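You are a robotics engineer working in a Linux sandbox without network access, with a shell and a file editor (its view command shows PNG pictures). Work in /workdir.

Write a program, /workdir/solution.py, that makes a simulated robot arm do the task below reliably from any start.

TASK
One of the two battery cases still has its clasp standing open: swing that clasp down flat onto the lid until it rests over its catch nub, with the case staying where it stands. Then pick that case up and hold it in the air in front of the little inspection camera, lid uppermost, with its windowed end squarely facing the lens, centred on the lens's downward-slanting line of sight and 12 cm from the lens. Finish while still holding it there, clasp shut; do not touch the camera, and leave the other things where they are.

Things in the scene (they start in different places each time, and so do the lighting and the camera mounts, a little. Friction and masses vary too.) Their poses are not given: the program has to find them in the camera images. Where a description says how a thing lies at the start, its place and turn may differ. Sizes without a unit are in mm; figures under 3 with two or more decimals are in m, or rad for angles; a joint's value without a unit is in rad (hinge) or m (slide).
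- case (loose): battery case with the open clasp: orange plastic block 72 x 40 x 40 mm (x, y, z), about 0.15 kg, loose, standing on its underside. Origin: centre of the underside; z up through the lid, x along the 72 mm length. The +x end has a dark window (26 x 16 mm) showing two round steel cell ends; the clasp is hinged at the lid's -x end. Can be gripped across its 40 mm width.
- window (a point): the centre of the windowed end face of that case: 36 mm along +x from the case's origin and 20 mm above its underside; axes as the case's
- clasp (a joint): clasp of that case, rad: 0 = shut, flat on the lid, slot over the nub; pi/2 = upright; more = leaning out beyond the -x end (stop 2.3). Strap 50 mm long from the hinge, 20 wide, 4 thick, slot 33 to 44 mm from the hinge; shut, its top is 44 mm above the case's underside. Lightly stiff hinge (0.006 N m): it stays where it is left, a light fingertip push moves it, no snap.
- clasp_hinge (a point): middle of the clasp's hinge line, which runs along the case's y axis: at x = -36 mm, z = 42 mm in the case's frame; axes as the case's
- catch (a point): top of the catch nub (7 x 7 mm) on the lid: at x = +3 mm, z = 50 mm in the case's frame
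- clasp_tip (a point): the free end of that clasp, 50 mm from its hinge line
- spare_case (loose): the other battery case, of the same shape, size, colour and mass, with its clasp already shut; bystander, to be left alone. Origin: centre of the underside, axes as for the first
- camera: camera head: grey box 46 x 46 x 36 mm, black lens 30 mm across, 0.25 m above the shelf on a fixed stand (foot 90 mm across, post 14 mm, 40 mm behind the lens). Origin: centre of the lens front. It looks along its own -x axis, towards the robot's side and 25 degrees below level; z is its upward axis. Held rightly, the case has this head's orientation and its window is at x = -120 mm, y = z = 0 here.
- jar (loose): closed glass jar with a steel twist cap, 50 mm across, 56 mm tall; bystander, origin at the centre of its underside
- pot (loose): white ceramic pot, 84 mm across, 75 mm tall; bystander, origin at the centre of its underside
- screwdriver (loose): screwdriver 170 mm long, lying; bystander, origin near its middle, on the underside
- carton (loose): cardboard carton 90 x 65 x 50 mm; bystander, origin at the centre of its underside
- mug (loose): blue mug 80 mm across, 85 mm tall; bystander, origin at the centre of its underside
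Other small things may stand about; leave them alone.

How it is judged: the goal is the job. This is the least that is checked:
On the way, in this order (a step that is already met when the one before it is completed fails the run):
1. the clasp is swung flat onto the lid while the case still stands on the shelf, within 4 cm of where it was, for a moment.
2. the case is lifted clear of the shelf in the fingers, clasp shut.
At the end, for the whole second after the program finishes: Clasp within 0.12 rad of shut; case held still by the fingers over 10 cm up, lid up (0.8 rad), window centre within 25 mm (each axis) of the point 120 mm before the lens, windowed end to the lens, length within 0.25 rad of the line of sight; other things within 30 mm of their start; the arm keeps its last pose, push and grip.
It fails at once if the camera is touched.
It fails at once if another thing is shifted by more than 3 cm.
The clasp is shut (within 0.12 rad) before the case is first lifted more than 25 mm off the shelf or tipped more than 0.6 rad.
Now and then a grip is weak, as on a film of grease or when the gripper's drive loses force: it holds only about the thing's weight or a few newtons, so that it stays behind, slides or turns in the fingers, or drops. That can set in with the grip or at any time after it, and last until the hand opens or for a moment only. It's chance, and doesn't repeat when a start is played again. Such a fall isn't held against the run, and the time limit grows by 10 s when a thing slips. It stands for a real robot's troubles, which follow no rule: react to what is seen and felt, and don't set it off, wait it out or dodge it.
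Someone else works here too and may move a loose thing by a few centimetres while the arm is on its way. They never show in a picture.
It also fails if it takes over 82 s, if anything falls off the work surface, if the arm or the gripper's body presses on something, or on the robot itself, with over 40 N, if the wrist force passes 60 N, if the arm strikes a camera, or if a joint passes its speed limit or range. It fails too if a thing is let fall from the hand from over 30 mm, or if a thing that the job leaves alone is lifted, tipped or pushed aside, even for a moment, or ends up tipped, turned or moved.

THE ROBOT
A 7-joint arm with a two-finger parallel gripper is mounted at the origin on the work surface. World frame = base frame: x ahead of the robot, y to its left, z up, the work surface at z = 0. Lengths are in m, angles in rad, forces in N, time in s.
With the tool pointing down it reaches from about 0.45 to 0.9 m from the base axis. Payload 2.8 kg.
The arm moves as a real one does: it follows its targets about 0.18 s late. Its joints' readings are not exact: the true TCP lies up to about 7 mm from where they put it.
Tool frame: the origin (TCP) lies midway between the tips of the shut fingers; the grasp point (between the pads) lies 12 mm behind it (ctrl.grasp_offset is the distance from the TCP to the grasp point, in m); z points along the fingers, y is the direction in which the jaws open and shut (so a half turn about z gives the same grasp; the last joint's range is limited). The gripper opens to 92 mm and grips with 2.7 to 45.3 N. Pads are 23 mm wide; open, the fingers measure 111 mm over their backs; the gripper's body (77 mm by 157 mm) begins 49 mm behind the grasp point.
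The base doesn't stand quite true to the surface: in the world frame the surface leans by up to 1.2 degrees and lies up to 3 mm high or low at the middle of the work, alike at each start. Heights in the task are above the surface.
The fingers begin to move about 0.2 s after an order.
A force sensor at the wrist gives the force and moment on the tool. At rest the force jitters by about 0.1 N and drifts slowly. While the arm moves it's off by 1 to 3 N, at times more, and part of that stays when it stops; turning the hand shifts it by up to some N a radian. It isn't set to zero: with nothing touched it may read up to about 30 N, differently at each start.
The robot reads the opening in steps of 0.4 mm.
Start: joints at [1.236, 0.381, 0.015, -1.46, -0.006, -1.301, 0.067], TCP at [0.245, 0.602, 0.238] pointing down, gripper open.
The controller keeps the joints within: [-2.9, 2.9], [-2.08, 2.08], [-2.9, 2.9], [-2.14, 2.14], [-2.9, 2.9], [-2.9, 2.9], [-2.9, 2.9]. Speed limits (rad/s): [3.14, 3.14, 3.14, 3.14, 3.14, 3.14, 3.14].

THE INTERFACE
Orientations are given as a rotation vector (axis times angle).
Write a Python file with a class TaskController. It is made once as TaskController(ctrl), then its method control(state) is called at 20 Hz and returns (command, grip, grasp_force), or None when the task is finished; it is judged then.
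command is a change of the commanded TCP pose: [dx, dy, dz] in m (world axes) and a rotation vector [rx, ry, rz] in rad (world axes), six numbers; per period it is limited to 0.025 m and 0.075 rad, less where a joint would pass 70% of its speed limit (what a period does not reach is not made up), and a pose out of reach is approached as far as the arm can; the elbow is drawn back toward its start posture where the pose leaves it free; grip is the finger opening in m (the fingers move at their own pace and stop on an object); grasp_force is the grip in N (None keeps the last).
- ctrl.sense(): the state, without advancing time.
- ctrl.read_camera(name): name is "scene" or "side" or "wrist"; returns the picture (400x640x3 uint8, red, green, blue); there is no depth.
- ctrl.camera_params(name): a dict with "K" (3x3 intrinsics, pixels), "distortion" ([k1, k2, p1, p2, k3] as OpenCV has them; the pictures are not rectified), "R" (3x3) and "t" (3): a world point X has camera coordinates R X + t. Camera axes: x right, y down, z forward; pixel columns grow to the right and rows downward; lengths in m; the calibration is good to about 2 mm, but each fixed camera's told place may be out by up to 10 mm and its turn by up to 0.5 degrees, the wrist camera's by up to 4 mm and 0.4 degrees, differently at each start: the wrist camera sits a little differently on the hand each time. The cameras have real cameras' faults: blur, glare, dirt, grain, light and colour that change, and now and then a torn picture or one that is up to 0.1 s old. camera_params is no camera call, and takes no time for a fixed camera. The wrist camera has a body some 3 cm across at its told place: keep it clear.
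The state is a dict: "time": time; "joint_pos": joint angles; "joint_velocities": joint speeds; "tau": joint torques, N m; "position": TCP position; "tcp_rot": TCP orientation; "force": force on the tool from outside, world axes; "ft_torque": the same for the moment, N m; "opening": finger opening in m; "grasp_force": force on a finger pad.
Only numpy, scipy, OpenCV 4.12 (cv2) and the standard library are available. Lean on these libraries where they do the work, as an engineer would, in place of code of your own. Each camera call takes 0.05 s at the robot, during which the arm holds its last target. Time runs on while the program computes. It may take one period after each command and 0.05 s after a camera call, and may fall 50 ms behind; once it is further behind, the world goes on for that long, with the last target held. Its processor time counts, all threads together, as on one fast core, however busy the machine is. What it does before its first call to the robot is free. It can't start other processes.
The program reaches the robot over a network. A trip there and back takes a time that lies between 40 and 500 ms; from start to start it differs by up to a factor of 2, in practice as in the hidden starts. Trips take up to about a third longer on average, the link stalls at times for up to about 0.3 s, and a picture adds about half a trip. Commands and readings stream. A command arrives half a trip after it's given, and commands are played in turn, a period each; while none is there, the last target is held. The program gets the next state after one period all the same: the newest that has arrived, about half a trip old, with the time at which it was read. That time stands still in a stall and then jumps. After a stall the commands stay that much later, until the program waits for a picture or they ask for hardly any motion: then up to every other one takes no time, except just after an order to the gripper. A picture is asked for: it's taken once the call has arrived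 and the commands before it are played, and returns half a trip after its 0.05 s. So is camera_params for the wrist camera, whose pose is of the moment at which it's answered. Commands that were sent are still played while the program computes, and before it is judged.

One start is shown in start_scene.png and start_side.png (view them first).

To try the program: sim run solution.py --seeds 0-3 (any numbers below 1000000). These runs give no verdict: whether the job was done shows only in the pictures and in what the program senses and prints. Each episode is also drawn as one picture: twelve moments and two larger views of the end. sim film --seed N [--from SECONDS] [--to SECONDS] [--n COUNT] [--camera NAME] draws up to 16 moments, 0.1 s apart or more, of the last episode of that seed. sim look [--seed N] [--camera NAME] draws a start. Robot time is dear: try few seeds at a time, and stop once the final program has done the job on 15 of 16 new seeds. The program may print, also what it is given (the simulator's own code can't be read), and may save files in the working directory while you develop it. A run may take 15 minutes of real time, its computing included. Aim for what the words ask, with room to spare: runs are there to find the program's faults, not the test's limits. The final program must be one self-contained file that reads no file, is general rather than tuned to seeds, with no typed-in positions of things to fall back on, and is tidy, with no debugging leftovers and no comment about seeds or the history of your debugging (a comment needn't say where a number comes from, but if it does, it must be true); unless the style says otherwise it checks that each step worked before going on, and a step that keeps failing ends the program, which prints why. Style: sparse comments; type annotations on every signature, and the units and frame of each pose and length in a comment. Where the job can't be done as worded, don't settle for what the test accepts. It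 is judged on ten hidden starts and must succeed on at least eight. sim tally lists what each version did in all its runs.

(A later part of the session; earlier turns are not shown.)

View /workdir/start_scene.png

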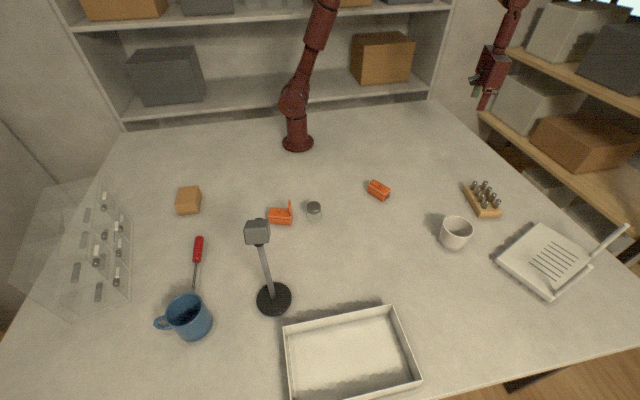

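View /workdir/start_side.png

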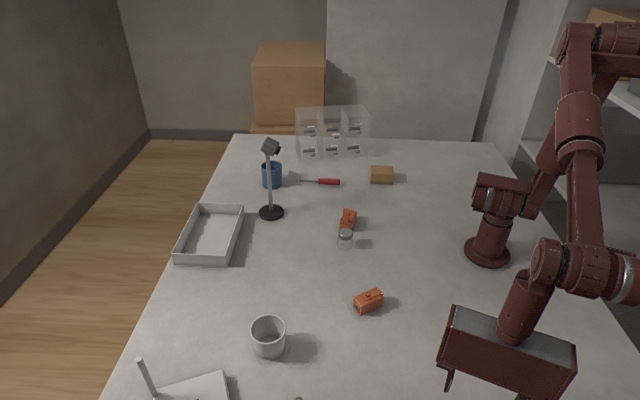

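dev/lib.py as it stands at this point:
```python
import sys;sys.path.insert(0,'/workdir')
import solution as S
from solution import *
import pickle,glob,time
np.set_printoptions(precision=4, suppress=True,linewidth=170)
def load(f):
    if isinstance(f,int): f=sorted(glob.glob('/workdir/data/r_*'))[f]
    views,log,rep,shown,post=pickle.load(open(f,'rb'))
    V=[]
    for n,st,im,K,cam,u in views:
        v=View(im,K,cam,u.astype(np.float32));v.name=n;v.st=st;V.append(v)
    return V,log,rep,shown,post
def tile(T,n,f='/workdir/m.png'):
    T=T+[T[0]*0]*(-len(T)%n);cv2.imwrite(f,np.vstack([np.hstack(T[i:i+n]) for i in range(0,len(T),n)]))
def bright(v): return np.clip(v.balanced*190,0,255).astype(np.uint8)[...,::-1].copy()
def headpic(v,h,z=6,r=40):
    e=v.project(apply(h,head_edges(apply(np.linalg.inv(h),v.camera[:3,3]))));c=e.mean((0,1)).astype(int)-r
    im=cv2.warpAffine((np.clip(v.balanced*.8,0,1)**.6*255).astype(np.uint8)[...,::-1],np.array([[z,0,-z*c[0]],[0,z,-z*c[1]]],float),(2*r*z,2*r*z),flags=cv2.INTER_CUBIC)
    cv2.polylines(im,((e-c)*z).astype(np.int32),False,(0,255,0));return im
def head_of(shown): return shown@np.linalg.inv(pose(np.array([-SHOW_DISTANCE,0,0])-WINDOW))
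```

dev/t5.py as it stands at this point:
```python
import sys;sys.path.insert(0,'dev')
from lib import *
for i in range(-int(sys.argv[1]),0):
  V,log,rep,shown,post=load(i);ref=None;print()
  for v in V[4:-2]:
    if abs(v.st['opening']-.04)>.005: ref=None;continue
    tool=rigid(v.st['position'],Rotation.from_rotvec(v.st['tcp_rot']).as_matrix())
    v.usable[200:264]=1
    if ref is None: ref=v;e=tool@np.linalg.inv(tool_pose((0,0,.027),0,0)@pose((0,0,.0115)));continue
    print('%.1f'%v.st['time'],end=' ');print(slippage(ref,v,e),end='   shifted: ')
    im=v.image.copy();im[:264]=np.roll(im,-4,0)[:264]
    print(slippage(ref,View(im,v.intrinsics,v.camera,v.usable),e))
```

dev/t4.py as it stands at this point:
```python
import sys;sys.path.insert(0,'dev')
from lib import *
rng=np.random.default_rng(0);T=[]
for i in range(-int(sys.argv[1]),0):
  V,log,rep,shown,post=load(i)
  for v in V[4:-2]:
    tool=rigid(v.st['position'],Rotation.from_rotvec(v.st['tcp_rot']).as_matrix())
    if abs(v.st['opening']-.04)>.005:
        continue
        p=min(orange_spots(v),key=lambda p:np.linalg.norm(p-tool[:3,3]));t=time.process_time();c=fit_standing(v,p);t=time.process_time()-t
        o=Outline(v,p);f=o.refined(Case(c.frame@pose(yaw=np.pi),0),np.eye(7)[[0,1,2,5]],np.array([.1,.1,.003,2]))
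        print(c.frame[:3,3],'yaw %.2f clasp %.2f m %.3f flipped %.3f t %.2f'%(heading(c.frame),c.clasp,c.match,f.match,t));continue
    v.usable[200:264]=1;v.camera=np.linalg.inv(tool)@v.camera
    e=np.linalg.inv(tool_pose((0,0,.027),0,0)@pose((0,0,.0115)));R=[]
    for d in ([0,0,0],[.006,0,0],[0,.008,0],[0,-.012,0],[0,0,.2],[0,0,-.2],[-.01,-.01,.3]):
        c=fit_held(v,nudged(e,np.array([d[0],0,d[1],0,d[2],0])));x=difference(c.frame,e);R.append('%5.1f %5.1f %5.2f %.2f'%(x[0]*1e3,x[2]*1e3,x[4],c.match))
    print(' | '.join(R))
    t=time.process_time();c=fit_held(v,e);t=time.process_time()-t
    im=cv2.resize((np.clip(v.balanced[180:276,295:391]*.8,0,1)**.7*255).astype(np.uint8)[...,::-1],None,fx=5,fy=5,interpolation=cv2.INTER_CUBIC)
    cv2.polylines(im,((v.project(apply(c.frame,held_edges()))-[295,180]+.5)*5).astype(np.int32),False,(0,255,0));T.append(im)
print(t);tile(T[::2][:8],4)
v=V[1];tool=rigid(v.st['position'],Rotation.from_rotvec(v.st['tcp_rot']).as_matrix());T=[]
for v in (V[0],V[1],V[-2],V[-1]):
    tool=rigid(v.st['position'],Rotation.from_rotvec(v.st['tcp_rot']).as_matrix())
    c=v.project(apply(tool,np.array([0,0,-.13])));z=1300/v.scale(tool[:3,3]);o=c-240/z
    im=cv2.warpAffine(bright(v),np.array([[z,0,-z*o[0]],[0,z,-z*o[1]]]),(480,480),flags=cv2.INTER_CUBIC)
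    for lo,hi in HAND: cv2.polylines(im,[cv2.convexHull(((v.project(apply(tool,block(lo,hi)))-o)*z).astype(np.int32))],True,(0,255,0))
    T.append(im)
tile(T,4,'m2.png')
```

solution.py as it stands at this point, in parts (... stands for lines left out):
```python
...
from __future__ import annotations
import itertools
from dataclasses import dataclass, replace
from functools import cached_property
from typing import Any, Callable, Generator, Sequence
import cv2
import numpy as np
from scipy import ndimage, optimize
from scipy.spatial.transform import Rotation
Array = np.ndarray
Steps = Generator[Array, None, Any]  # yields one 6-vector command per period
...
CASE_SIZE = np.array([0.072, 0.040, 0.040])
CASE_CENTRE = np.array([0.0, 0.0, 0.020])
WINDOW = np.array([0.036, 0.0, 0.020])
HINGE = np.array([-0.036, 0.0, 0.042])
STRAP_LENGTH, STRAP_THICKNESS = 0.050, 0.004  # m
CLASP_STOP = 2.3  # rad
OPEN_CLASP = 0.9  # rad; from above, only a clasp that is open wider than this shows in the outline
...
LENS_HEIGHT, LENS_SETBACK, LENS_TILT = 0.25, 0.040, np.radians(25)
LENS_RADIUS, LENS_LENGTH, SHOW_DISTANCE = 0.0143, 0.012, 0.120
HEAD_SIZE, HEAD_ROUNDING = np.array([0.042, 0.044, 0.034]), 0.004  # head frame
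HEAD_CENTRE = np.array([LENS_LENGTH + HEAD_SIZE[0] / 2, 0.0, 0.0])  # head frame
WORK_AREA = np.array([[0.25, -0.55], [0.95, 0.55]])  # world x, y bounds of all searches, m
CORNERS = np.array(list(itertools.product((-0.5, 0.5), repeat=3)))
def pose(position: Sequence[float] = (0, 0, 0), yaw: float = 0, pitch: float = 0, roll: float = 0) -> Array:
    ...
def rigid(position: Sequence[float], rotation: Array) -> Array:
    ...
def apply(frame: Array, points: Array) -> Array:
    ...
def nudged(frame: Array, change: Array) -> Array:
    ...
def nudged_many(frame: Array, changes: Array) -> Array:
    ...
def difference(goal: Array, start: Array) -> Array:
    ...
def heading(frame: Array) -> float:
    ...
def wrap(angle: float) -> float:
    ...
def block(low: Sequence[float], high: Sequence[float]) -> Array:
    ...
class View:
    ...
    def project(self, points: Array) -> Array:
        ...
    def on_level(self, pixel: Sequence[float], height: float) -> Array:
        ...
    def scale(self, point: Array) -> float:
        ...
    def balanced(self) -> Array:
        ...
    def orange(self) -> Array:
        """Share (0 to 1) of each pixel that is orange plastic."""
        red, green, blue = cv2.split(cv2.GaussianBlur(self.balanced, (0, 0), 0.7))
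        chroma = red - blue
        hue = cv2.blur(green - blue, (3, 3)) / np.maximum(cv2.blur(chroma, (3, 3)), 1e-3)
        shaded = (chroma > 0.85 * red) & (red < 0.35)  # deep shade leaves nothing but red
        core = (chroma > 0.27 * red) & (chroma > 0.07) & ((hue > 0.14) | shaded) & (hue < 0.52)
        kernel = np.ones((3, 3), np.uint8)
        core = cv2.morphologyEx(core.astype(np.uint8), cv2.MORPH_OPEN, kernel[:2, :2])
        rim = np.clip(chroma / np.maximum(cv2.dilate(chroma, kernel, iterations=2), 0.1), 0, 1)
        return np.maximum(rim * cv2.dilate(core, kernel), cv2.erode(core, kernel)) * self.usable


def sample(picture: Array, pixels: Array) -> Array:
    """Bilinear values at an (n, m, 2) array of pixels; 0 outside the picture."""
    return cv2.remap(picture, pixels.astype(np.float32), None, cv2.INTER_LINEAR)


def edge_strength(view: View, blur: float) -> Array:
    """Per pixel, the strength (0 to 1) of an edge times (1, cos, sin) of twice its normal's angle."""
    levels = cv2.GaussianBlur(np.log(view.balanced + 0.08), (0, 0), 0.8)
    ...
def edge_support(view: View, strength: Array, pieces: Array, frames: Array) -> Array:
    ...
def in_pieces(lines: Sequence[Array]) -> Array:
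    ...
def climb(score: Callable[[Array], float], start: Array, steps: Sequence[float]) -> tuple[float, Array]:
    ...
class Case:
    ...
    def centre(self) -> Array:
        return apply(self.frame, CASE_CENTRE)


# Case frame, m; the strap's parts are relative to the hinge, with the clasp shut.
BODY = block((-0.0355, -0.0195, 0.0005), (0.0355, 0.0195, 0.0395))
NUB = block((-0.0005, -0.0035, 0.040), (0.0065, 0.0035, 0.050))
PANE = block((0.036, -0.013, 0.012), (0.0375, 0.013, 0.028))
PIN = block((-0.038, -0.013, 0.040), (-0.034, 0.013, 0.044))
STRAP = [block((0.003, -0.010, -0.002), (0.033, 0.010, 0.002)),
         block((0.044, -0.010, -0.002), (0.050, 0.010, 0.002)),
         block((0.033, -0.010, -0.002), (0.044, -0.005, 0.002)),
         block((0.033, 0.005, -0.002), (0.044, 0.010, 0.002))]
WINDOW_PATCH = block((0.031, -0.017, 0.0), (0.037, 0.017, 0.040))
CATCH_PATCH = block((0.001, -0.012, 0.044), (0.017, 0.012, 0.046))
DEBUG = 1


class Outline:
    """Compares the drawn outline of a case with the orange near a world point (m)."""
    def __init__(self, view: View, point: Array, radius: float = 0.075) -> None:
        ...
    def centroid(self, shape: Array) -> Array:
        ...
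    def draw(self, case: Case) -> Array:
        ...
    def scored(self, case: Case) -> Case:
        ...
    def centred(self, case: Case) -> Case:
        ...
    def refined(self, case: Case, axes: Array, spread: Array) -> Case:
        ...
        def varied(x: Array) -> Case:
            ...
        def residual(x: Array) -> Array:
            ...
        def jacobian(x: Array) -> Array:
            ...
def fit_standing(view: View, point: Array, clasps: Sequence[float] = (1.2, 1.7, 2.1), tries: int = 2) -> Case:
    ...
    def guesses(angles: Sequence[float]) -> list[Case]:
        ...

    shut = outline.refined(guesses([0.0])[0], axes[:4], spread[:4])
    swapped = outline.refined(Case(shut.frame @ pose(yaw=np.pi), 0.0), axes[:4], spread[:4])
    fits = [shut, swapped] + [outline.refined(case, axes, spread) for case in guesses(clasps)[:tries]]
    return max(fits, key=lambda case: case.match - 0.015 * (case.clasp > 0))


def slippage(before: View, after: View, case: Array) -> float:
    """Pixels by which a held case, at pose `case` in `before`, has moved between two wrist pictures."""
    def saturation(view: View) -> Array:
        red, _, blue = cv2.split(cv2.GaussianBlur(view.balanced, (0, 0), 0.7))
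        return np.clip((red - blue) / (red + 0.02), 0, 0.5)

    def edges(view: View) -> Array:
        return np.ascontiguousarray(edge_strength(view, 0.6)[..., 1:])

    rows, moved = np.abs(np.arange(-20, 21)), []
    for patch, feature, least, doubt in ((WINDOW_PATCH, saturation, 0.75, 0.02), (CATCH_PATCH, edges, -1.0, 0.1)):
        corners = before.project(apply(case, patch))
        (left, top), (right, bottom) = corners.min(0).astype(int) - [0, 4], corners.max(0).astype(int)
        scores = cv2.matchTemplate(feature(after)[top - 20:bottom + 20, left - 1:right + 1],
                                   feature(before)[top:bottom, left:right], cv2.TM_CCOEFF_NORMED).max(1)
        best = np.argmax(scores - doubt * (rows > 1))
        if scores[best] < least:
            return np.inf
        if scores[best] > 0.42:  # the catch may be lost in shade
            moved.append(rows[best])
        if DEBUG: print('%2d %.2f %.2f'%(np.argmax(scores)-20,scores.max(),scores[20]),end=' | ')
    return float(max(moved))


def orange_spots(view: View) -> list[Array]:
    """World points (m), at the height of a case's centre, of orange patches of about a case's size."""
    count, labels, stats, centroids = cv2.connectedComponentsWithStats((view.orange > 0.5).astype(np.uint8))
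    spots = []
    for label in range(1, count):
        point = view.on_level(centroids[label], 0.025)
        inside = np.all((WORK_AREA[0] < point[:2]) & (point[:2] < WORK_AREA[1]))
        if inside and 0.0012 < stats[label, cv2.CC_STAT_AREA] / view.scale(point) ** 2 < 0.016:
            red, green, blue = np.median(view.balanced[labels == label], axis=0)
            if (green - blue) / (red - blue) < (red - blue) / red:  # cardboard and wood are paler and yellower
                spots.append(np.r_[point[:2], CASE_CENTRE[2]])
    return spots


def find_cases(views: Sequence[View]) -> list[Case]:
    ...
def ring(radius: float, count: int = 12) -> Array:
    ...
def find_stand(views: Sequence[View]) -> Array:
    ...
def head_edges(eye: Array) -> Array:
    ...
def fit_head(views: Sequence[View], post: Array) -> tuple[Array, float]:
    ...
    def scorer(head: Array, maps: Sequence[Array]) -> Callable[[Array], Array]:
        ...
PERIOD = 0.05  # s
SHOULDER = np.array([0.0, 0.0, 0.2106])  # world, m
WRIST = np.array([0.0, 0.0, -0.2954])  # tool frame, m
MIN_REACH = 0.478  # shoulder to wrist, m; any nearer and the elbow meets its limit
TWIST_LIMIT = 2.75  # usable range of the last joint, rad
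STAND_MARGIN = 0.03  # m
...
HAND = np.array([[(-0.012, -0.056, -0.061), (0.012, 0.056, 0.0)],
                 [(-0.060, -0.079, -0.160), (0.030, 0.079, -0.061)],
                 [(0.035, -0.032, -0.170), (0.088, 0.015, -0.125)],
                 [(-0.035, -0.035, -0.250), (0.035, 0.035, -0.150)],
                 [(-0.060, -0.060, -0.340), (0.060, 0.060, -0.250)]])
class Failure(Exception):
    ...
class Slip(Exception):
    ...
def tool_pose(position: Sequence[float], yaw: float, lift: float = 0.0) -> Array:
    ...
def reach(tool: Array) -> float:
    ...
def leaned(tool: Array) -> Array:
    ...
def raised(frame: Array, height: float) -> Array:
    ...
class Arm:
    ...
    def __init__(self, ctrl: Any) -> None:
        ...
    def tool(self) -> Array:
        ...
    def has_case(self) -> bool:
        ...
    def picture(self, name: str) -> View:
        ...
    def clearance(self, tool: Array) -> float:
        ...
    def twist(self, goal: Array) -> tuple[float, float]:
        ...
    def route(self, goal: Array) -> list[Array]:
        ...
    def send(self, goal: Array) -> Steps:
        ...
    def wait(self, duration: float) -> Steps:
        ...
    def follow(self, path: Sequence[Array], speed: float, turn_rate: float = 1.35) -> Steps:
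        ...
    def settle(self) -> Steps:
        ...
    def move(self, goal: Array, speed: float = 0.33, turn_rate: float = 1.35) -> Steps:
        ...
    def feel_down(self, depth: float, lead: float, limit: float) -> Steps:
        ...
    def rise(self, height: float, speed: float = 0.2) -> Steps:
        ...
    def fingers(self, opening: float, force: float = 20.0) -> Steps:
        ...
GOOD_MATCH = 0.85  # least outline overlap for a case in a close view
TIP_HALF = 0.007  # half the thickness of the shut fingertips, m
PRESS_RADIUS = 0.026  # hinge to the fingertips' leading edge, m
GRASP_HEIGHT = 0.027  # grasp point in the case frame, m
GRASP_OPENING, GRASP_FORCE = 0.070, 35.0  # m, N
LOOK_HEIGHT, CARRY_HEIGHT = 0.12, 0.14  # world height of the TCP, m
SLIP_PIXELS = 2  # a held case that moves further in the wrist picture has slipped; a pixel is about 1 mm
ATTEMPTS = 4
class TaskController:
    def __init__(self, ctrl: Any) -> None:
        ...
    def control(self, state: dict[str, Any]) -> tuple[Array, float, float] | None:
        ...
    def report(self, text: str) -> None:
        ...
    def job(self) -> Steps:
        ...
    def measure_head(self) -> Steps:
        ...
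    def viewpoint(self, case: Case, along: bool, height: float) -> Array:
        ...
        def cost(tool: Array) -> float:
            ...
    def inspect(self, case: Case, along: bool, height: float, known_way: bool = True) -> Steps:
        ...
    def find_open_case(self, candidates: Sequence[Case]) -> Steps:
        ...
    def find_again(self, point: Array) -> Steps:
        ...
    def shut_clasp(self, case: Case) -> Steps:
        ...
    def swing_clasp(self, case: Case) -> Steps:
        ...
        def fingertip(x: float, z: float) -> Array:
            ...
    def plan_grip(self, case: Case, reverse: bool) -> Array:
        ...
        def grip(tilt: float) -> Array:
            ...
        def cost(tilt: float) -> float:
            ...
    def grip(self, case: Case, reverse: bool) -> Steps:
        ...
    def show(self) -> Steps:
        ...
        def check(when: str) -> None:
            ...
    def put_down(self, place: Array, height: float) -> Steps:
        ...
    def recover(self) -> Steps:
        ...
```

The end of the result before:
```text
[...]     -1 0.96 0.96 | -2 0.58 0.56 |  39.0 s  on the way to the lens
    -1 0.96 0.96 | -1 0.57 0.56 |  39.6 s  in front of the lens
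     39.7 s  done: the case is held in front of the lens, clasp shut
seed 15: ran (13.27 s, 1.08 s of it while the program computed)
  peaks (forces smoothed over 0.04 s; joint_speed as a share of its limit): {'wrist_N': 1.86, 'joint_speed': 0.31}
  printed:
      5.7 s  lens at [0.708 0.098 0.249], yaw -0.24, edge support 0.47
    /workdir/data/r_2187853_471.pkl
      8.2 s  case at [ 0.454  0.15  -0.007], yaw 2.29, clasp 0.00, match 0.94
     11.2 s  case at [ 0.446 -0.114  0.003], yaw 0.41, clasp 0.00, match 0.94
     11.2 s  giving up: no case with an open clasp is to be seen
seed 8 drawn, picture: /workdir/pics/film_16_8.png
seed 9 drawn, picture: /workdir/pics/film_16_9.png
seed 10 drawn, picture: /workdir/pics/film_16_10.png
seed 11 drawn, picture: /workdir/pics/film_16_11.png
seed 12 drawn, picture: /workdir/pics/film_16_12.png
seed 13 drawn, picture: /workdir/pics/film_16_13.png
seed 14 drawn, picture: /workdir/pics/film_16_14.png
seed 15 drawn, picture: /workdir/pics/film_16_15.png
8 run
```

```bash
cd /workdir; cat >> dev/lib.py <<'E'
def byname(k): return load(glob.glob(f'/workdir/data/r_*{k}*')[0])
def toolof(v): return rigid(v.st['position'],Rotation.from_rotvec(v.st['tcp_rot']).as_matrix())
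def crop(v,c=(343,205),r=60,z=4):
    sl=np.s_[max(c[1]-r,0):c[1]+r,c[0]-r:c[0]+r]
    im=cv2.resize((np.clip(v.balanced[sl]*.8,0,1)**.7*255).astype(np.uint8)[...,::-1],(2*r*z,2*r*z),interpolation=cv2.INTER_CUBIC)
    m=(cv2.resize(v.orange[sl],(2*r*z,2*r*z))>.5).astype(np.uint8);im[cv2.morphologyEx(m,cv2.MORPH_GRADIENT,np.ones((2,2)))>0]=(255,0,0);return im
E
python3 - <<'E'
import sys;sys.path.insert(0,'dev')
from lib import *
T=[]
V=byname('2187357_894')[0];T+=[crop(V[4]),crop(V[5])]
V=byname('2187853_471')[0];T+=[crop(V[4]),crop(V[5])]
V=byname('2187362_574')[0];T+=[crop(V[4]),crop(V[5]),crop(V[6])]
V=byname('2187620_122')[0];print([(v.name,round(v.st['time'])) for v in V]);T+=[crop(V[i]) for i in (6,7,9,11,12)]
tile(T,4)
E
```

View /workdir/m.png

```text
[('scene', 0), ('side', 1), ('wrist', 3), ('wrist', 5), ('wrist', 10), ('wrist', 23), ('wrist', 28), ('wrist', 30), ('wrist', 36), ('wrist', 41), ('wrist', 42), ('wrist', 44), ('wrist', 48), ('wrist', 60), ('wrist', 65), ('wrist', 66), ('wrist', 68), ('wrist', 72), ('wrist', 85)]
```

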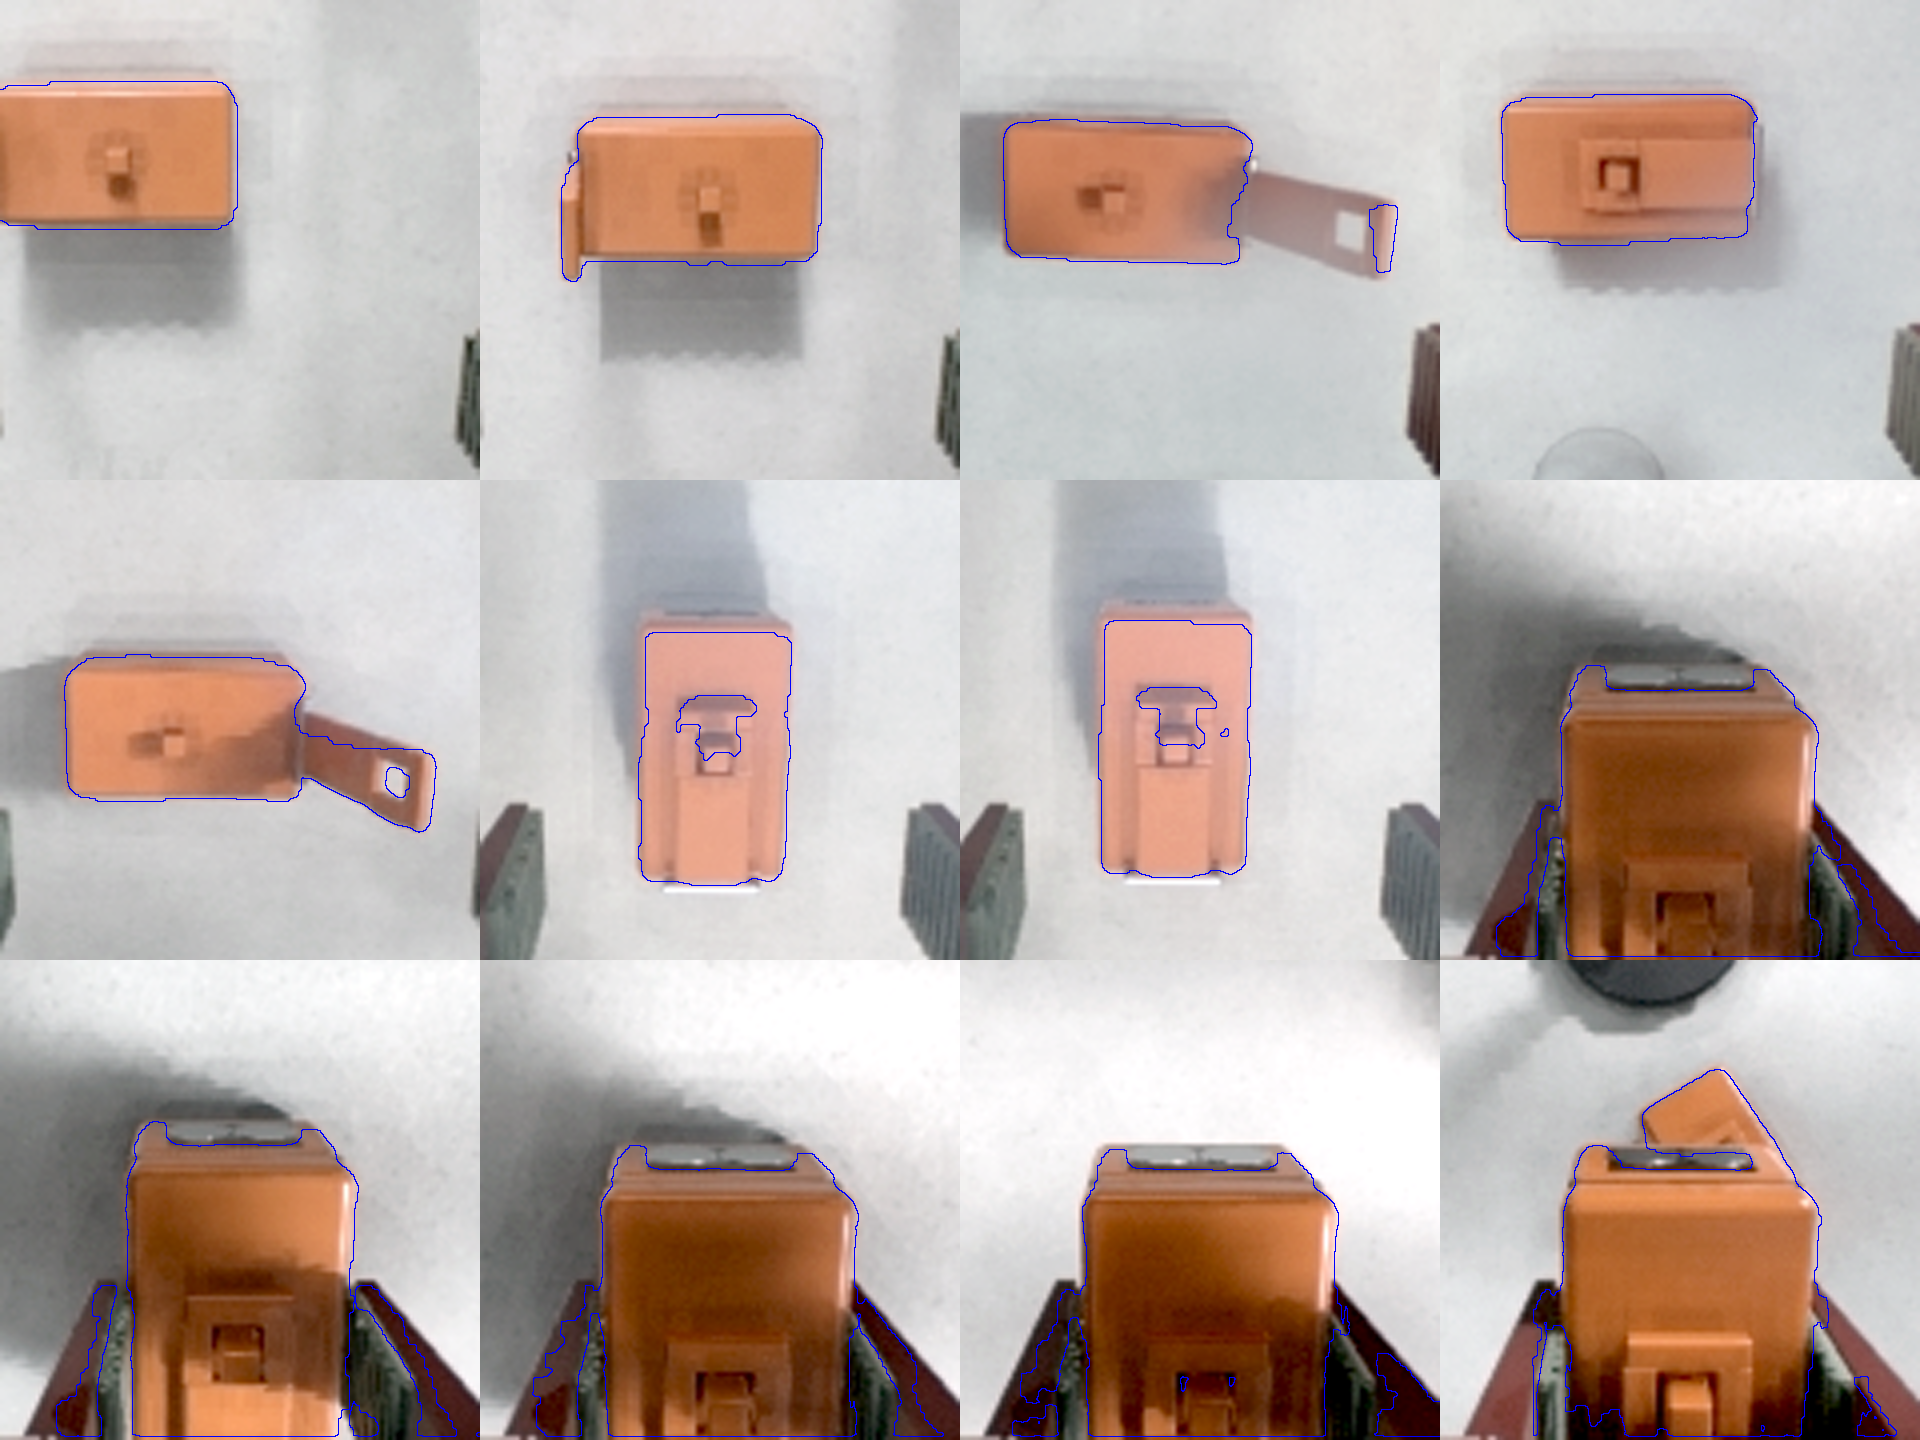

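```bash
cd /workdir; python3 - <<'E'
s=open('dev/p1.py').read()
a=s.index('        red, green, blue = cv2.split(cv2.GaussianBlur(self.balanced, (0, 0), 0.7))');b=s.index('def sample(')
s=s[:a]+'''        red, green, blue = cv2.split(cv2.GaussianBlur(self.balanced, (0, 0), 0.7))
        tint = np.clip((red - blue) / (red + 0.02), 0, 0.2) * self.usable
        tint = cv2.medianBlur((tint[::8, ::8] * 255).astype(np.uint8), 17)  # coloured light on the surface
        chroma = red - blue - red * cv2.resize(tint / np.float32(255), red.shape[::-1])
        hue = cv2.blur(green - blue, (3, 3)) / np.maximum(cv2.blur(red - blue, (3, 3)), 1e-3)

        # Glare and shade take the colour away, so whatever is reddish and adjoins true orange counts too.
        kernel = np.ones((3, 3), np.uint8)
        reddish = (chroma > 0.17 * red) & (chroma > 0.05) & (hue > -0.25) & (hue < 0.55) & (self.usable > 0)
        reddish = cv2.morphologyEx(reddish.astype(np.uint8), cv2.MORPH_OPEN, kernel)
        _, labels = cv2.connectedComponents(reddish)
        sure = labels[(chroma > 0.25 * red) & (hue > 0.12) & (hue < 0.5) & (reddish > 0)]
        core = (np.bincount(sure, minlength=labels.max() + 1) > 8)[labels].astype(np.uint8)
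        rim = np.clip(chroma / np.maximum(cv2.dilate(chroma, kernel, iterations=2), 0.05), 0, 1)
        inside = cv2.erode(core, kernel, iterations=2)
        return np.maximum(rim * cv2.dilate(core, kernel), inside) * self.usable


'''+s[b:]
s=s.replace("            if (green - blue) / (red - blue) < (red - blue) / red:  # cardboard and wood are paler and yellower","            if 0.08 < (green - blue) / (red - blue) < max((red - blue) / red, 0.36):  # neither red nor cardboard")
a=s.index('def slippage');b=s.index('def orange_spots')
s=s[:a]+'''def slippage(before: View, after: View, case: Array) -> float:
    """Pixels by which a held case, at pose `case` in `before`, has moved between two wrist pictures."""
    rows = np.abs(np.arange(-20, 21))

    def areas(patch: Array, headroom: int) -> tuple[tuple[slice, slice], tuple[slice, slice]]:
        corners = before.project(apply(case, patch))
        (left, top), (right, bottom) = corners.min(0).astype(int) - [0, headroom], corners.max(0).astype(int)
        return np.s_[top:bottom, left:right], np.s_[top - 20:bottom + 20, left - 1:right + 1]

    # The window against the orange around it; what lies behind the case changes and is left out.
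    area, search = areas(WINDOW_PATCH, 10)
    plastic = cv2.findNonZero((before.orange[area] > 0.5).astype(np.uint8))
    if plastic is None:
        return np.inf
    inside = cv2.fillConvexPoly(np.zeros_like(before.orange[area]), cv2.convexHull(plastic), 1)
    errors = cv2.matchTemplate(after.orange[search], before.orange[area], cv2.TM_SQDIFF, mask=inside).min(1)
    errors /= inside.sum()
    window = np.argmin(errors + 0.01 * (rows > 1))
    if DEBUG: print('%2d %.3f %.3f'%(np.argmin(errors)-20,errors.min(),errors[20]),end=' | ')
    if errors[window] > 0.15:
        return np.inf

    # The edges of the catch, which show a slide or a turn sooner but may be lost in shade.
    area, search = areas(CATCH_PATCH, 4)
    was, now = (edge_strength(view, 0.6)[..., 1:].copy() for view in (before, after))
    scores = cv2.matchTemplate(now[search], was[area], cv2.TM_CCOEFF_NORMED).max(1)
    catch = np.argmax(scores - 0.1 * (rows > 1))
    if DEBUG: print('%2d %.2f %.2f'%(np.argmax(scores)-20,scores.max(),scores[20]),end=' | ')
    return float(max(rows[window], rows[catch] * (scores[catch] > 0.42)))


'''+s[b:]
s=s.replace("WINDOW_PATCH = block((0.031, -0.017, 0.0), (0.037, 0.017, 0.040))","WINDOW_PATCH = block((0.029, -0.019, 0.0), (0.037, 0.019, 0.040))")
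open('dev/p1.py','w').write(s)
E
cat dev/p1.py dev/p2.py > solution.py
python3 - <<'E'
import sys;sys.path.insert(0,'dev')
from lib import *
T=[]
V=byname('2187357_894')[0];T+=[crop(V[4]),crop(V[5])]
V=byname('2187853_471')[0];T+=[crop(V[4]),crop(V[5])]
V=byname('2187362_574')[0];T+=[crop(V[4]),crop(V[5]),crop(V[6])]
V=byname('2187620_122')[0];T+=[crop(V[i]) for i in (6,7,9,11,12)]
tile(T,4)
E
python3 dev/t5.py 11
cat > dev/t6.py <<'E'
import sys;sys.path.insert(0,'dev')
from lib import *
for i in range(-int(sys.argv[1]),0):
  V,log,rep,shown,post=load(i);t=time.process_time();C=find_cases(V[:2]);t=time.process_time()-t
  print('\n','%.1fs'%t,'post err',(find_stand(V[:2])-post).round(3),' | '.join('%.2f %.2f y%.1f c%.1f m%.2f'%(*c.centre[:2],heading(c.frame),c.clasp,c.match) for c in C))
  for v in V[4:-2]:
    if abs(v.st['opening']-.04)<.005 or v.name!='wrist':continue
    p=min(orange_spots(v),key=lambda p:np.linalg.norm(p-v.st['position']));c=fit_standing(v,p)
    print('    ',c.frame[:3,3],'yaw %.2f clasp %.2f m %.3f'%(heading(c.frame),c.clasp,c.match))
E
OMP_NUM_THREADS=1 python3 dev/t6.py 11
```

View /workdir/m.png

```text

27.3  0 0.003 0.003 |  0 0.93 0.93 | 0.0   shifted: -4 0.003 0.084 | -4 0.93 0.29 | 4.0
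32.0  0 0.012 0.012 |  0 0.51 0.51 | 0.0   shifted: -4 0.012 0.088 | -4 0.51 0.06 | 4.0
32.9  0 0.013 0.013 |  0 0.52 0.52 | 0.0   shifted: -4 0.013 0.087 | -4 0.52 0.07 | 4.0

30.6  0 0.001 0.001 |  0 0.63 0.63 | 0.0   shifted: -4 0.001 0.093 | -4 0.63 0.25 | 4.0
32.5  0 0.014 0.014 |  0 0.54 0.54 | 0.0   shifted: -4 0.017 0.084 | -4 0.54 0.28 | 4.0
36.2 -1 0.010 0.012 | -1 0.43 0.43 | 1.0   shifted: -5 0.010 0.110 | -5 0.43 0.30 | 5.0
37.0 -1 0.010 0.011 |  0 0.46 0.46 | 1.0   shifted: -5 0.010 0.110 | -4 0.46 0.28 | 5.0

31.3  0 0.003 0.003 |  0 0.99 0.99 | 0.0   shifted: -4 0.003 0.171 | -4 0.99 0.49 | 4.0
49.7  0 0.001 0.001 |  0 0.99 0.99 | 0.0   shifted: -4 0.001 0.078 | -4 0.99 0.41 | 4.0
51.5  0 0.007 0.007 |  0 0.97 0.97 | 0.0   shifted: -4 0.007 0.087 | -4 0.97 0.40 | 4.0
55.1  0 0.008 0.008 | -1 0.54 0.50 | 1.0   shifted: -4 0.008 0.085 | -5 0.54 0.30 | 5.0
55.9  0 0.008 0.008 | -1 0.54 0.50 | 1.0   shifted: -4 0.009 0.086 | -5 0.54 0.30 | 5.0

30.0  0 0.003 0.003 |  0 0.96 0.96 | 0.0   shifted: -4 0.003 0.076 | -4 0.96 0.53 | 4.0
31.9  0 0.008 0.008 |  0 0.91 0.91 | 0.0   shifted: -4 0.008 0.074 | -4 0.91 0.50 | 4.0
35.3  0 0.008 0.008 |  0 0.68 0.68 | 0.0   shifted: -4 0.008 0.086 | -4 0.68 0.46 | 4.0
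36.0  0 0.009 0.009 |  0 0.67 0.67 | 0.0   shifted: -4 0.009 0.086 | -4 0.67 0.46 | 4.0

29.5  0 0.001 0.001 |  0 0.98 0.98 | 0.0   shifted: -4 0.001 0.083 | -4 0.98 0.46 | 4.0
31.3  0 0.001 0.001 |  0 0.94 0.94 | 0.0   shifted: -4 0.001 0.086 | -4 0.94 0.44 | 4.0
35.5  0 0.007 0.007 | -1 0.55 0.55 | 1.0   shifted: -4 0.007 0.086 | -5 0.55 0.41 | 5.0
36.2  0 0.007 0.007 | -1 0.56 0.55 | 1.0   shifted: -4 0.007 0.085 | -5 0.56 0.42 | 5.0



29.6 -6 0.032 0.154 | -11 0.45 0.15 | 11.0   shifted: -10 0.032 0.173 | -15 0.45 0.35 | 10.0
42.5  0 0.003 0.003 |  0 0.86 0.86 | 0.0   shifted: -4 0.003 0.088 | -4 0.86 0.40 | 4.0
44.1  0 0.004 0.004 |  0 0.85 0.85 | 0.0   shifted: -4 0.005 0.086 | -4 0.85 0.42 | 4.0
48.0  1 0.027 0.030 |  0 0.56 0.56 | 1.0   shifted: -3 0.027 0.096 | -4 0.56 0.38 | 4.0
66.5  0 0.001 0.001 |  0 0.88 0.88 | 0.0   shifted: -4 0.001 0.094 | -4 0.88 0.40 | 4.0
68.2  0 0.005 0.005 |  0 0.89 0.89 | 0.0   shifted: -4 0.005 0.091 | -4 0.89 0.41 | 4.0

31.7  0 0.002 0.002 |  0 0.99 0.99 | 0.0   shifted: -4 0.002 0.085 | -4 0.99 0.55 | 4.0
33.3  0 0.006 0.006 |  0 0.97 0.97 | 0.0   shifted: -4 0.006 0.086 | -4 0.97 0.55 | 4.0
36.1  0 0.008 0.008 |  0 0.70 0.70 | 0.0   shifted: -4 0.008 0.096 | -4 0.70 0.50 | 4.0
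36.8  0 0.008 0.008 |  0 0.70 0.70 | 0.0   shifted: -4 0.008 0.095 | -4 0.70 0.50 | 4.0

34.7  0 0.001 0.001 |  0 0.94 0.94 | 0.0   shifted: -4 0.001 0.083 | -4 0.94 0.51 | 4.0
36.3  0 0.003 0.003 |  0 0.89 0.89 | 0.0   shifted: -4 0.003 0.081 | -4 0.89 0.48 | 4.0
39.0  0 0.008 0.008 | -1 0.58 0.58 | 1.0   shifted: -4 0.009 0.092 | -5 0.58 0.43 | 4.0
39.6  0 0.008 0.008 | -1 0.57 0.57 | 1.0   shifted: -4 0.008 0.092 | -5 0.57 0.42 | 4.0


 1.6s post err [-0.019  0.006] 0.43 0.18 y-2.2 c0.0 m0.85 | 0.46 -0.14 y-0.4 c0.0 m0.85 | 0.33 -0.12 y-2.8 c0.0 m0.76
     [ 0.4322  0.1797 -0.0017] yaw -2.20 clasp 2.12 m 0.916
     [0.4357 0.1989 0.0003] yaw -2.18 clasp 0.00 m 0.937

 2.2s post err [-0.006 -0.011] 0.59 0.30 y2.4 c2.2 m0.87 | 0.52 -0.23 y0.3 c0.0 m0.89 | 0.34 -0.15 y-2.4 c1.4 m0.77 | 0.30 0.20 y-0.3 c0.0 m0.64
     [ 0.5892  0.3009 -0.0019] yaw 2.36 clasp 2.15 m 0.917
     [0.5902 0.3034 0.0002] yaw 2.34 clasp 0.00 m 0.914

 1.9s post err [-0.035  0.012] 0.46 -0.14 y3.1 c2.2 m0.91 | 0.49 0.22 y0.3 c0.0 m0.87 | 0.33 -0.12 y-2.8 c0.0 m0.78 | 0.38 -0.33 y-2.5 c1.9 m0.66 | 0.71 -0.36 y1.6 c0.0 m0.48
     [ 0.4746 -0.13   -0.004 ] yaw 3.12 clasp 2.00 m 0.921
     [ 0.4752 -0.1307 -0.0016] yaw 3.12 clasp 0.00 m 0.930
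     [ 0.4737 -0.1314  0.0001] yaw -2.37 clasp 0.00 m 0.941

 1.8s post err [ 0.01  -0.008] 0.46 0.34 y1.0 c1.6 m0.85 | 0.50 -0.21 y-0.3 c0.0 m0.87 | 0.34 -0.13 y-2.8 c0.0 m0.77
     [ 0.438   0.3449 -0.0044] yaw 0.97 clasp 1.51 m 0.932
     [ 0.4423  0.3413 -0.0038] yaw 0.96 clasp 0.00 m 0.935

 1.4s post err [-0.017  0.003] 0.54 -0.05 y2.5 c1.9 m0.90 | 0.46 0.19 y3.0 c0.0 m0.89 | 0.33 -0.11 y-2.8 c0.0 m0.77
     [ 0.5377 -0.0494 -0.0011] yaw 2.48 clasp 1.96 m 0.923
     [ 0.5405 -0.0519  0.0012] yaw 2.47 clasp 0.00 m 0.939

 1.1s post err [-0.005 -0.019] 0.47 0.16 y-1.6 c2.2 m0.89 | 0.41 -0.21 y2.8 c0.0 m0.87
     [0.4792 0.1912 0.0032] yaw -1.56 clasp 1.26 m 0.874
     [0.4799 0.1907 0.0033] yaw -1.56 clasp 0.00 m 0.902
     [ 0.4195 -0.182   0.0015] yaw -0.32 clasp 0.00 m 0.936
     [ 0.4191 -0.1816  0.0016] yaw -0.32 clasp 0.00 m 0.943

 1.3s post err [-0.001  0.006] 0.47 0.30 y2.4 c1.9 m0.84 | 0.42 -0.22 y-0.5 c0.0 m0.87
     [ 0.4415  0.2698 -0.0048] yaw 2.37 clasp 2.06 m 0.915
     [ 0.443   0.2711 -0.0062] yaw 2.35 clasp 0.00 m 0.939
     [ 0.4431  0.2714 -0.0048] yaw 2.35 clasp 0.00 m 0.935
     [ 0.4422  0.2686 -0.0005] yaw 2.37 clasp 0.00 m 0.923
     [ 0.4425  0.2718 -0.0061] yaw 2.35 clasp 0.00 m 0.926
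     [ 0.4428  0.2717 -0.0062] yaw 2.35 clasp 0.00 m 0.917

 1.6s post err [ 0.002 -0.007] 0.48 -0.23 y1.1 c1.5 m0.88 | 0.50 0.20 y0.4 c0.0 m0.89 | 0.33 -0.13 y-2.8 c0.0 m0.76
     [ 0.4812 -0.2293  0.0031] yaw 1.16 clasp 1.53 m 0.934
     [ 0.4804 -0.228   0.0043] yaw 1.16 clasp 0.00 m 0.936
     [ 0.4816 -0.2271  0.0054] yaw 1.16 clasp 0.00 m 0.934
     [ 0.4833 -0.2268  0.0061] yaw 1.17 clasp 0.00 m 0.934

 1.6s post err [-0.02   0.005] 0.56 -0.15 y0.9 c1.7 m0.89 | 0.43 0.23 y0.4 c0.0 m0.89 | 0.32 -0.13 y-2.8 c0.0 m0.77
     [ 0.5416 -0.1741  0.0017] yaw 0.88 clasp 1.70 m 0.923
     [ 0.5417 -0.1742  0.0023] yaw 0.88 clasp 1.68 m 0.931
     [ 0.5463 -0.1735  0.005 ] yaw 0.88 clasp 0.00 m 0.931

 1.6s post err [ 0.002 -0.   ] 0.45 0.25 y1.5 c1.9 m0.81 | 0.51 -0.15 y-0.2 c0.0 m0.87 | 0.33 -0.12 y-2.8 c0.0 m0.77 | 0.68 0.04 y1.1 c0.0 m0.66
     [ 0.4969 -0.1391  0.001 ] yaw -0.23 clasp 0.00 m 0.932
     [ 0.4342  0.2491 -0.0032] yaw 1.55 clasp 1.94 m 0.923
     [ 0.4364  0.2492 -0.0018] yaw 1.56 clasp 0.00 m 0.937

 1.1s post err [-0.007 -0.002] 0.46 0.14 y2.3 c2.1 m0.83 | 0.44 -0.11 y0.3 c0.0 m0.85
     [ 0.4551  0.1508 -0.0051] yaw 2.36 clasp 1.81 m 0.826
     [ 0.4475 -0.1136  0.0026] yaw -2.74 clasp 0.00 m 0.935
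```

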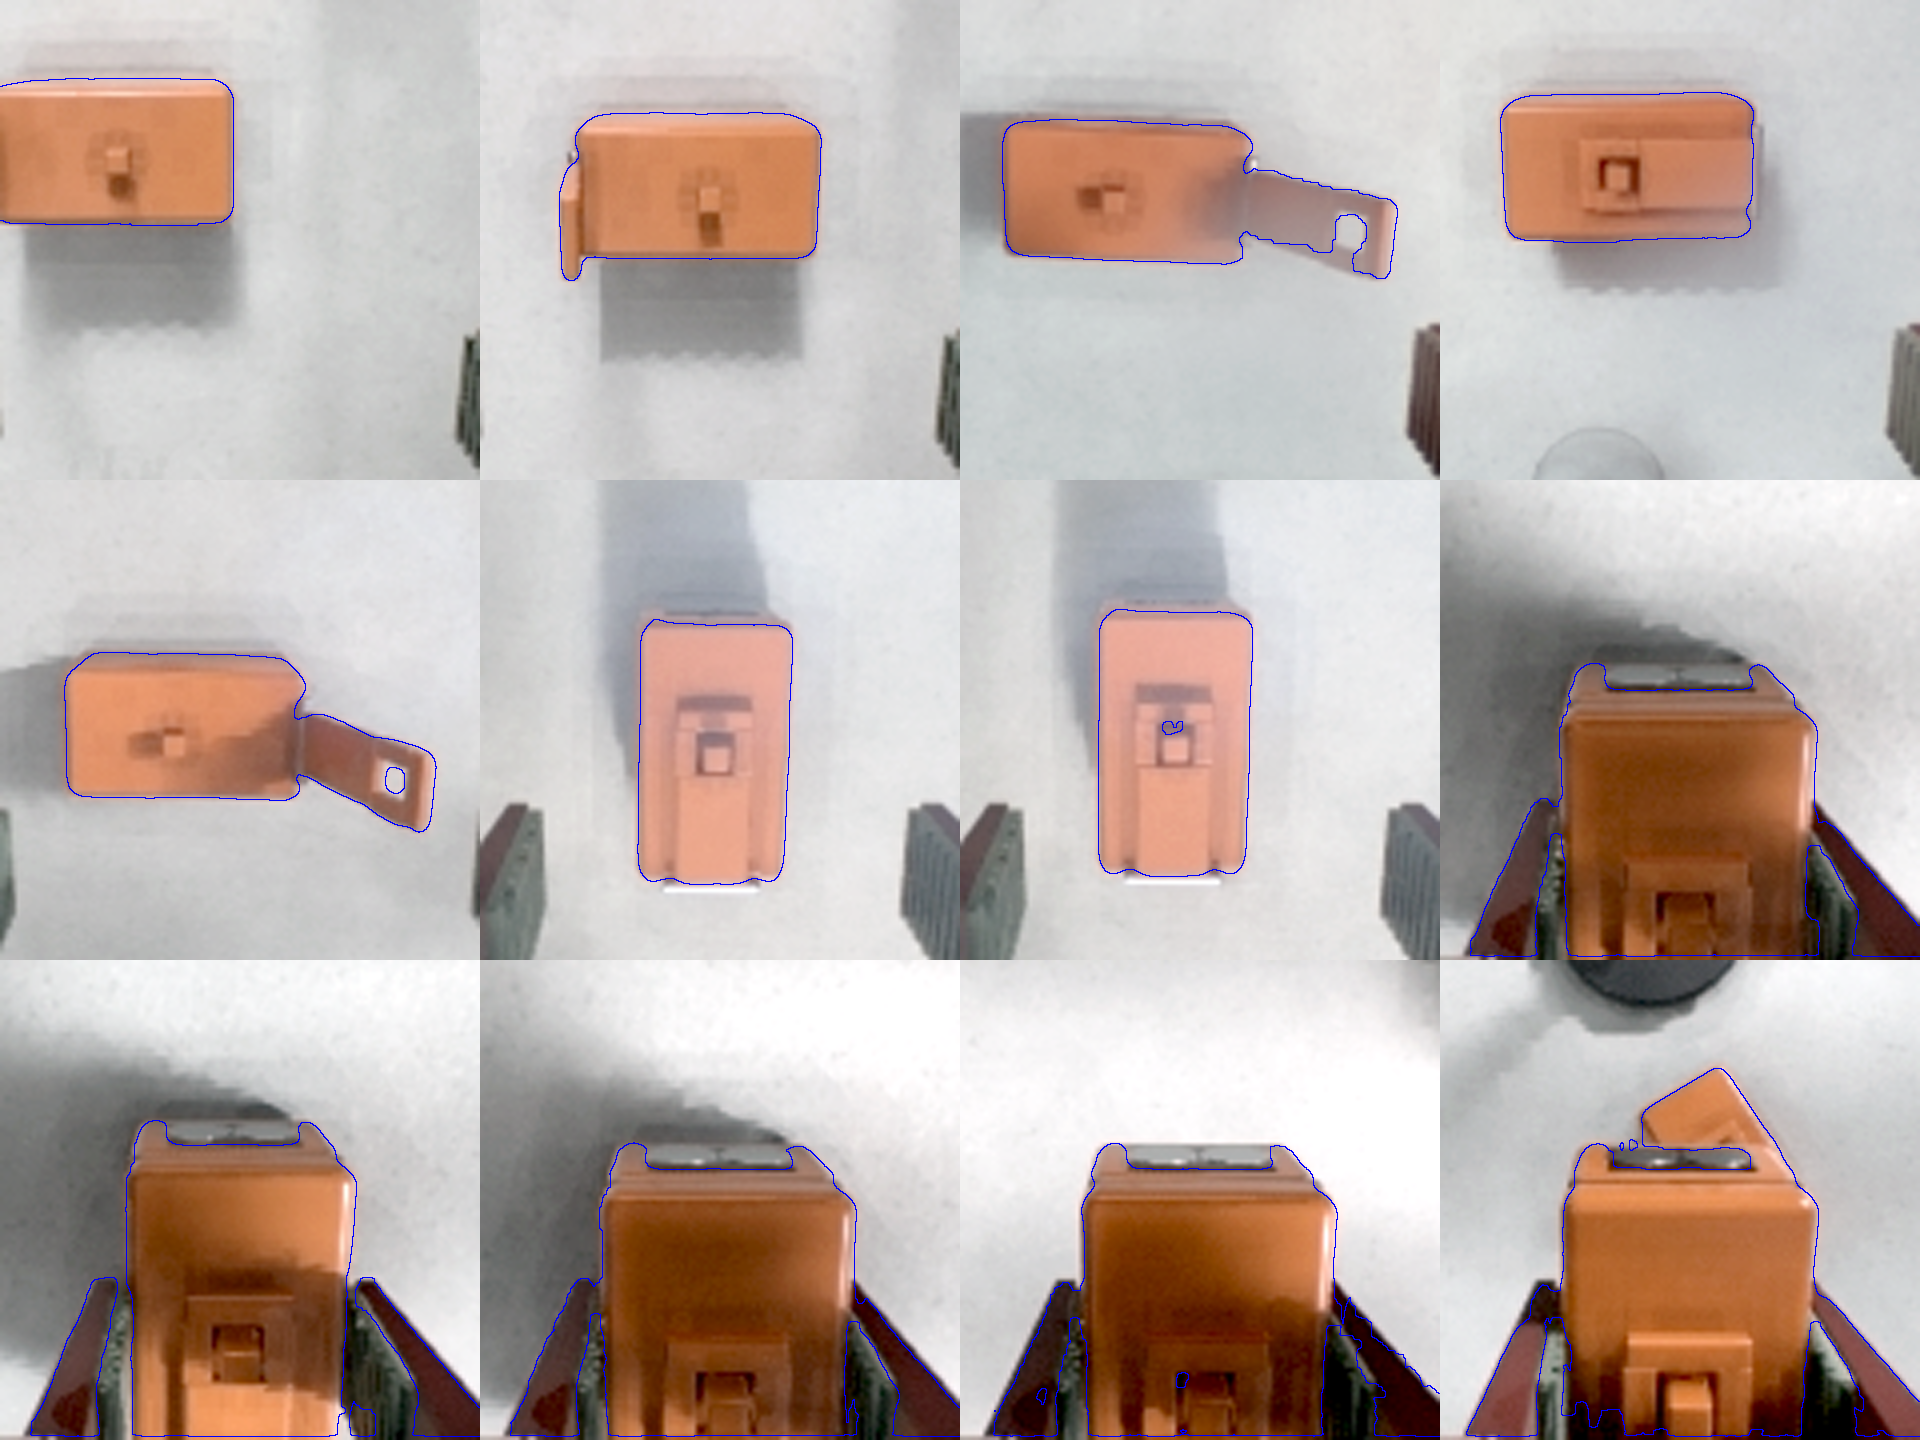

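```bash
cd /workdir; python3 - <<'E'
import sys;sys.path.insert(0,'dev')
from lib import *
T=[]
for k,i in (('2187853_471',4),('2187357_894',4),('2187357_894',5),('2187362_574',4)):
    v=byname(k)[0][i];p=min(orange_spots(v),key=lambda p:np.linalg.norm(p-v.st['position']));c=fit_standing(v,p);o=Outline(v,p)
    print(c.clasp,c.match,[round(o.refined(Case(c.frame,a),np.eye(7)[[0,1,2,5]],np.array([.1,.1,.003,2])).match,3) for a in np.arange(1,2.31,.1)])
    T.append(cv2.resize((np.dstack([o.draw(c),o.seen,o.seen])*255).astype(np.uint8),(480,480),interpolation=0))
tile(T,4)
E
```

View /workdir/m.png

```text
1.813300494797086 0.82630854845047 [0.752, 0.751, 0.753, 0.754, 0.754, 0.763, 0.778, 0.802, 0.825, 0.822, 0.836, 0.869, 0.886, 0.884]
1.263702864509561 0.8738905787467957 [0.872, 0.873, 0.874, 0.877, 0.923, 0.923, 0.89, 0.846, 0.811, 0.785, 0.764, 0.747, 0.734, 0.724]
0.0 0.901597261428833 [0.909, 0.909, 0.91, 0.911, 0.927, 0.937, 0.895, 0.844, 0.809, 0.78, 0.757, 0.739, 0.725, 0.713]
2.0573662589721384 0.9151479601860046 [0.734, 0.736, 0.737, 0.74, 0.744, 0.757, 0.78, 0.816, 0.841, 0.867, 0.906, 0.917, 0.905, 0.885]
```

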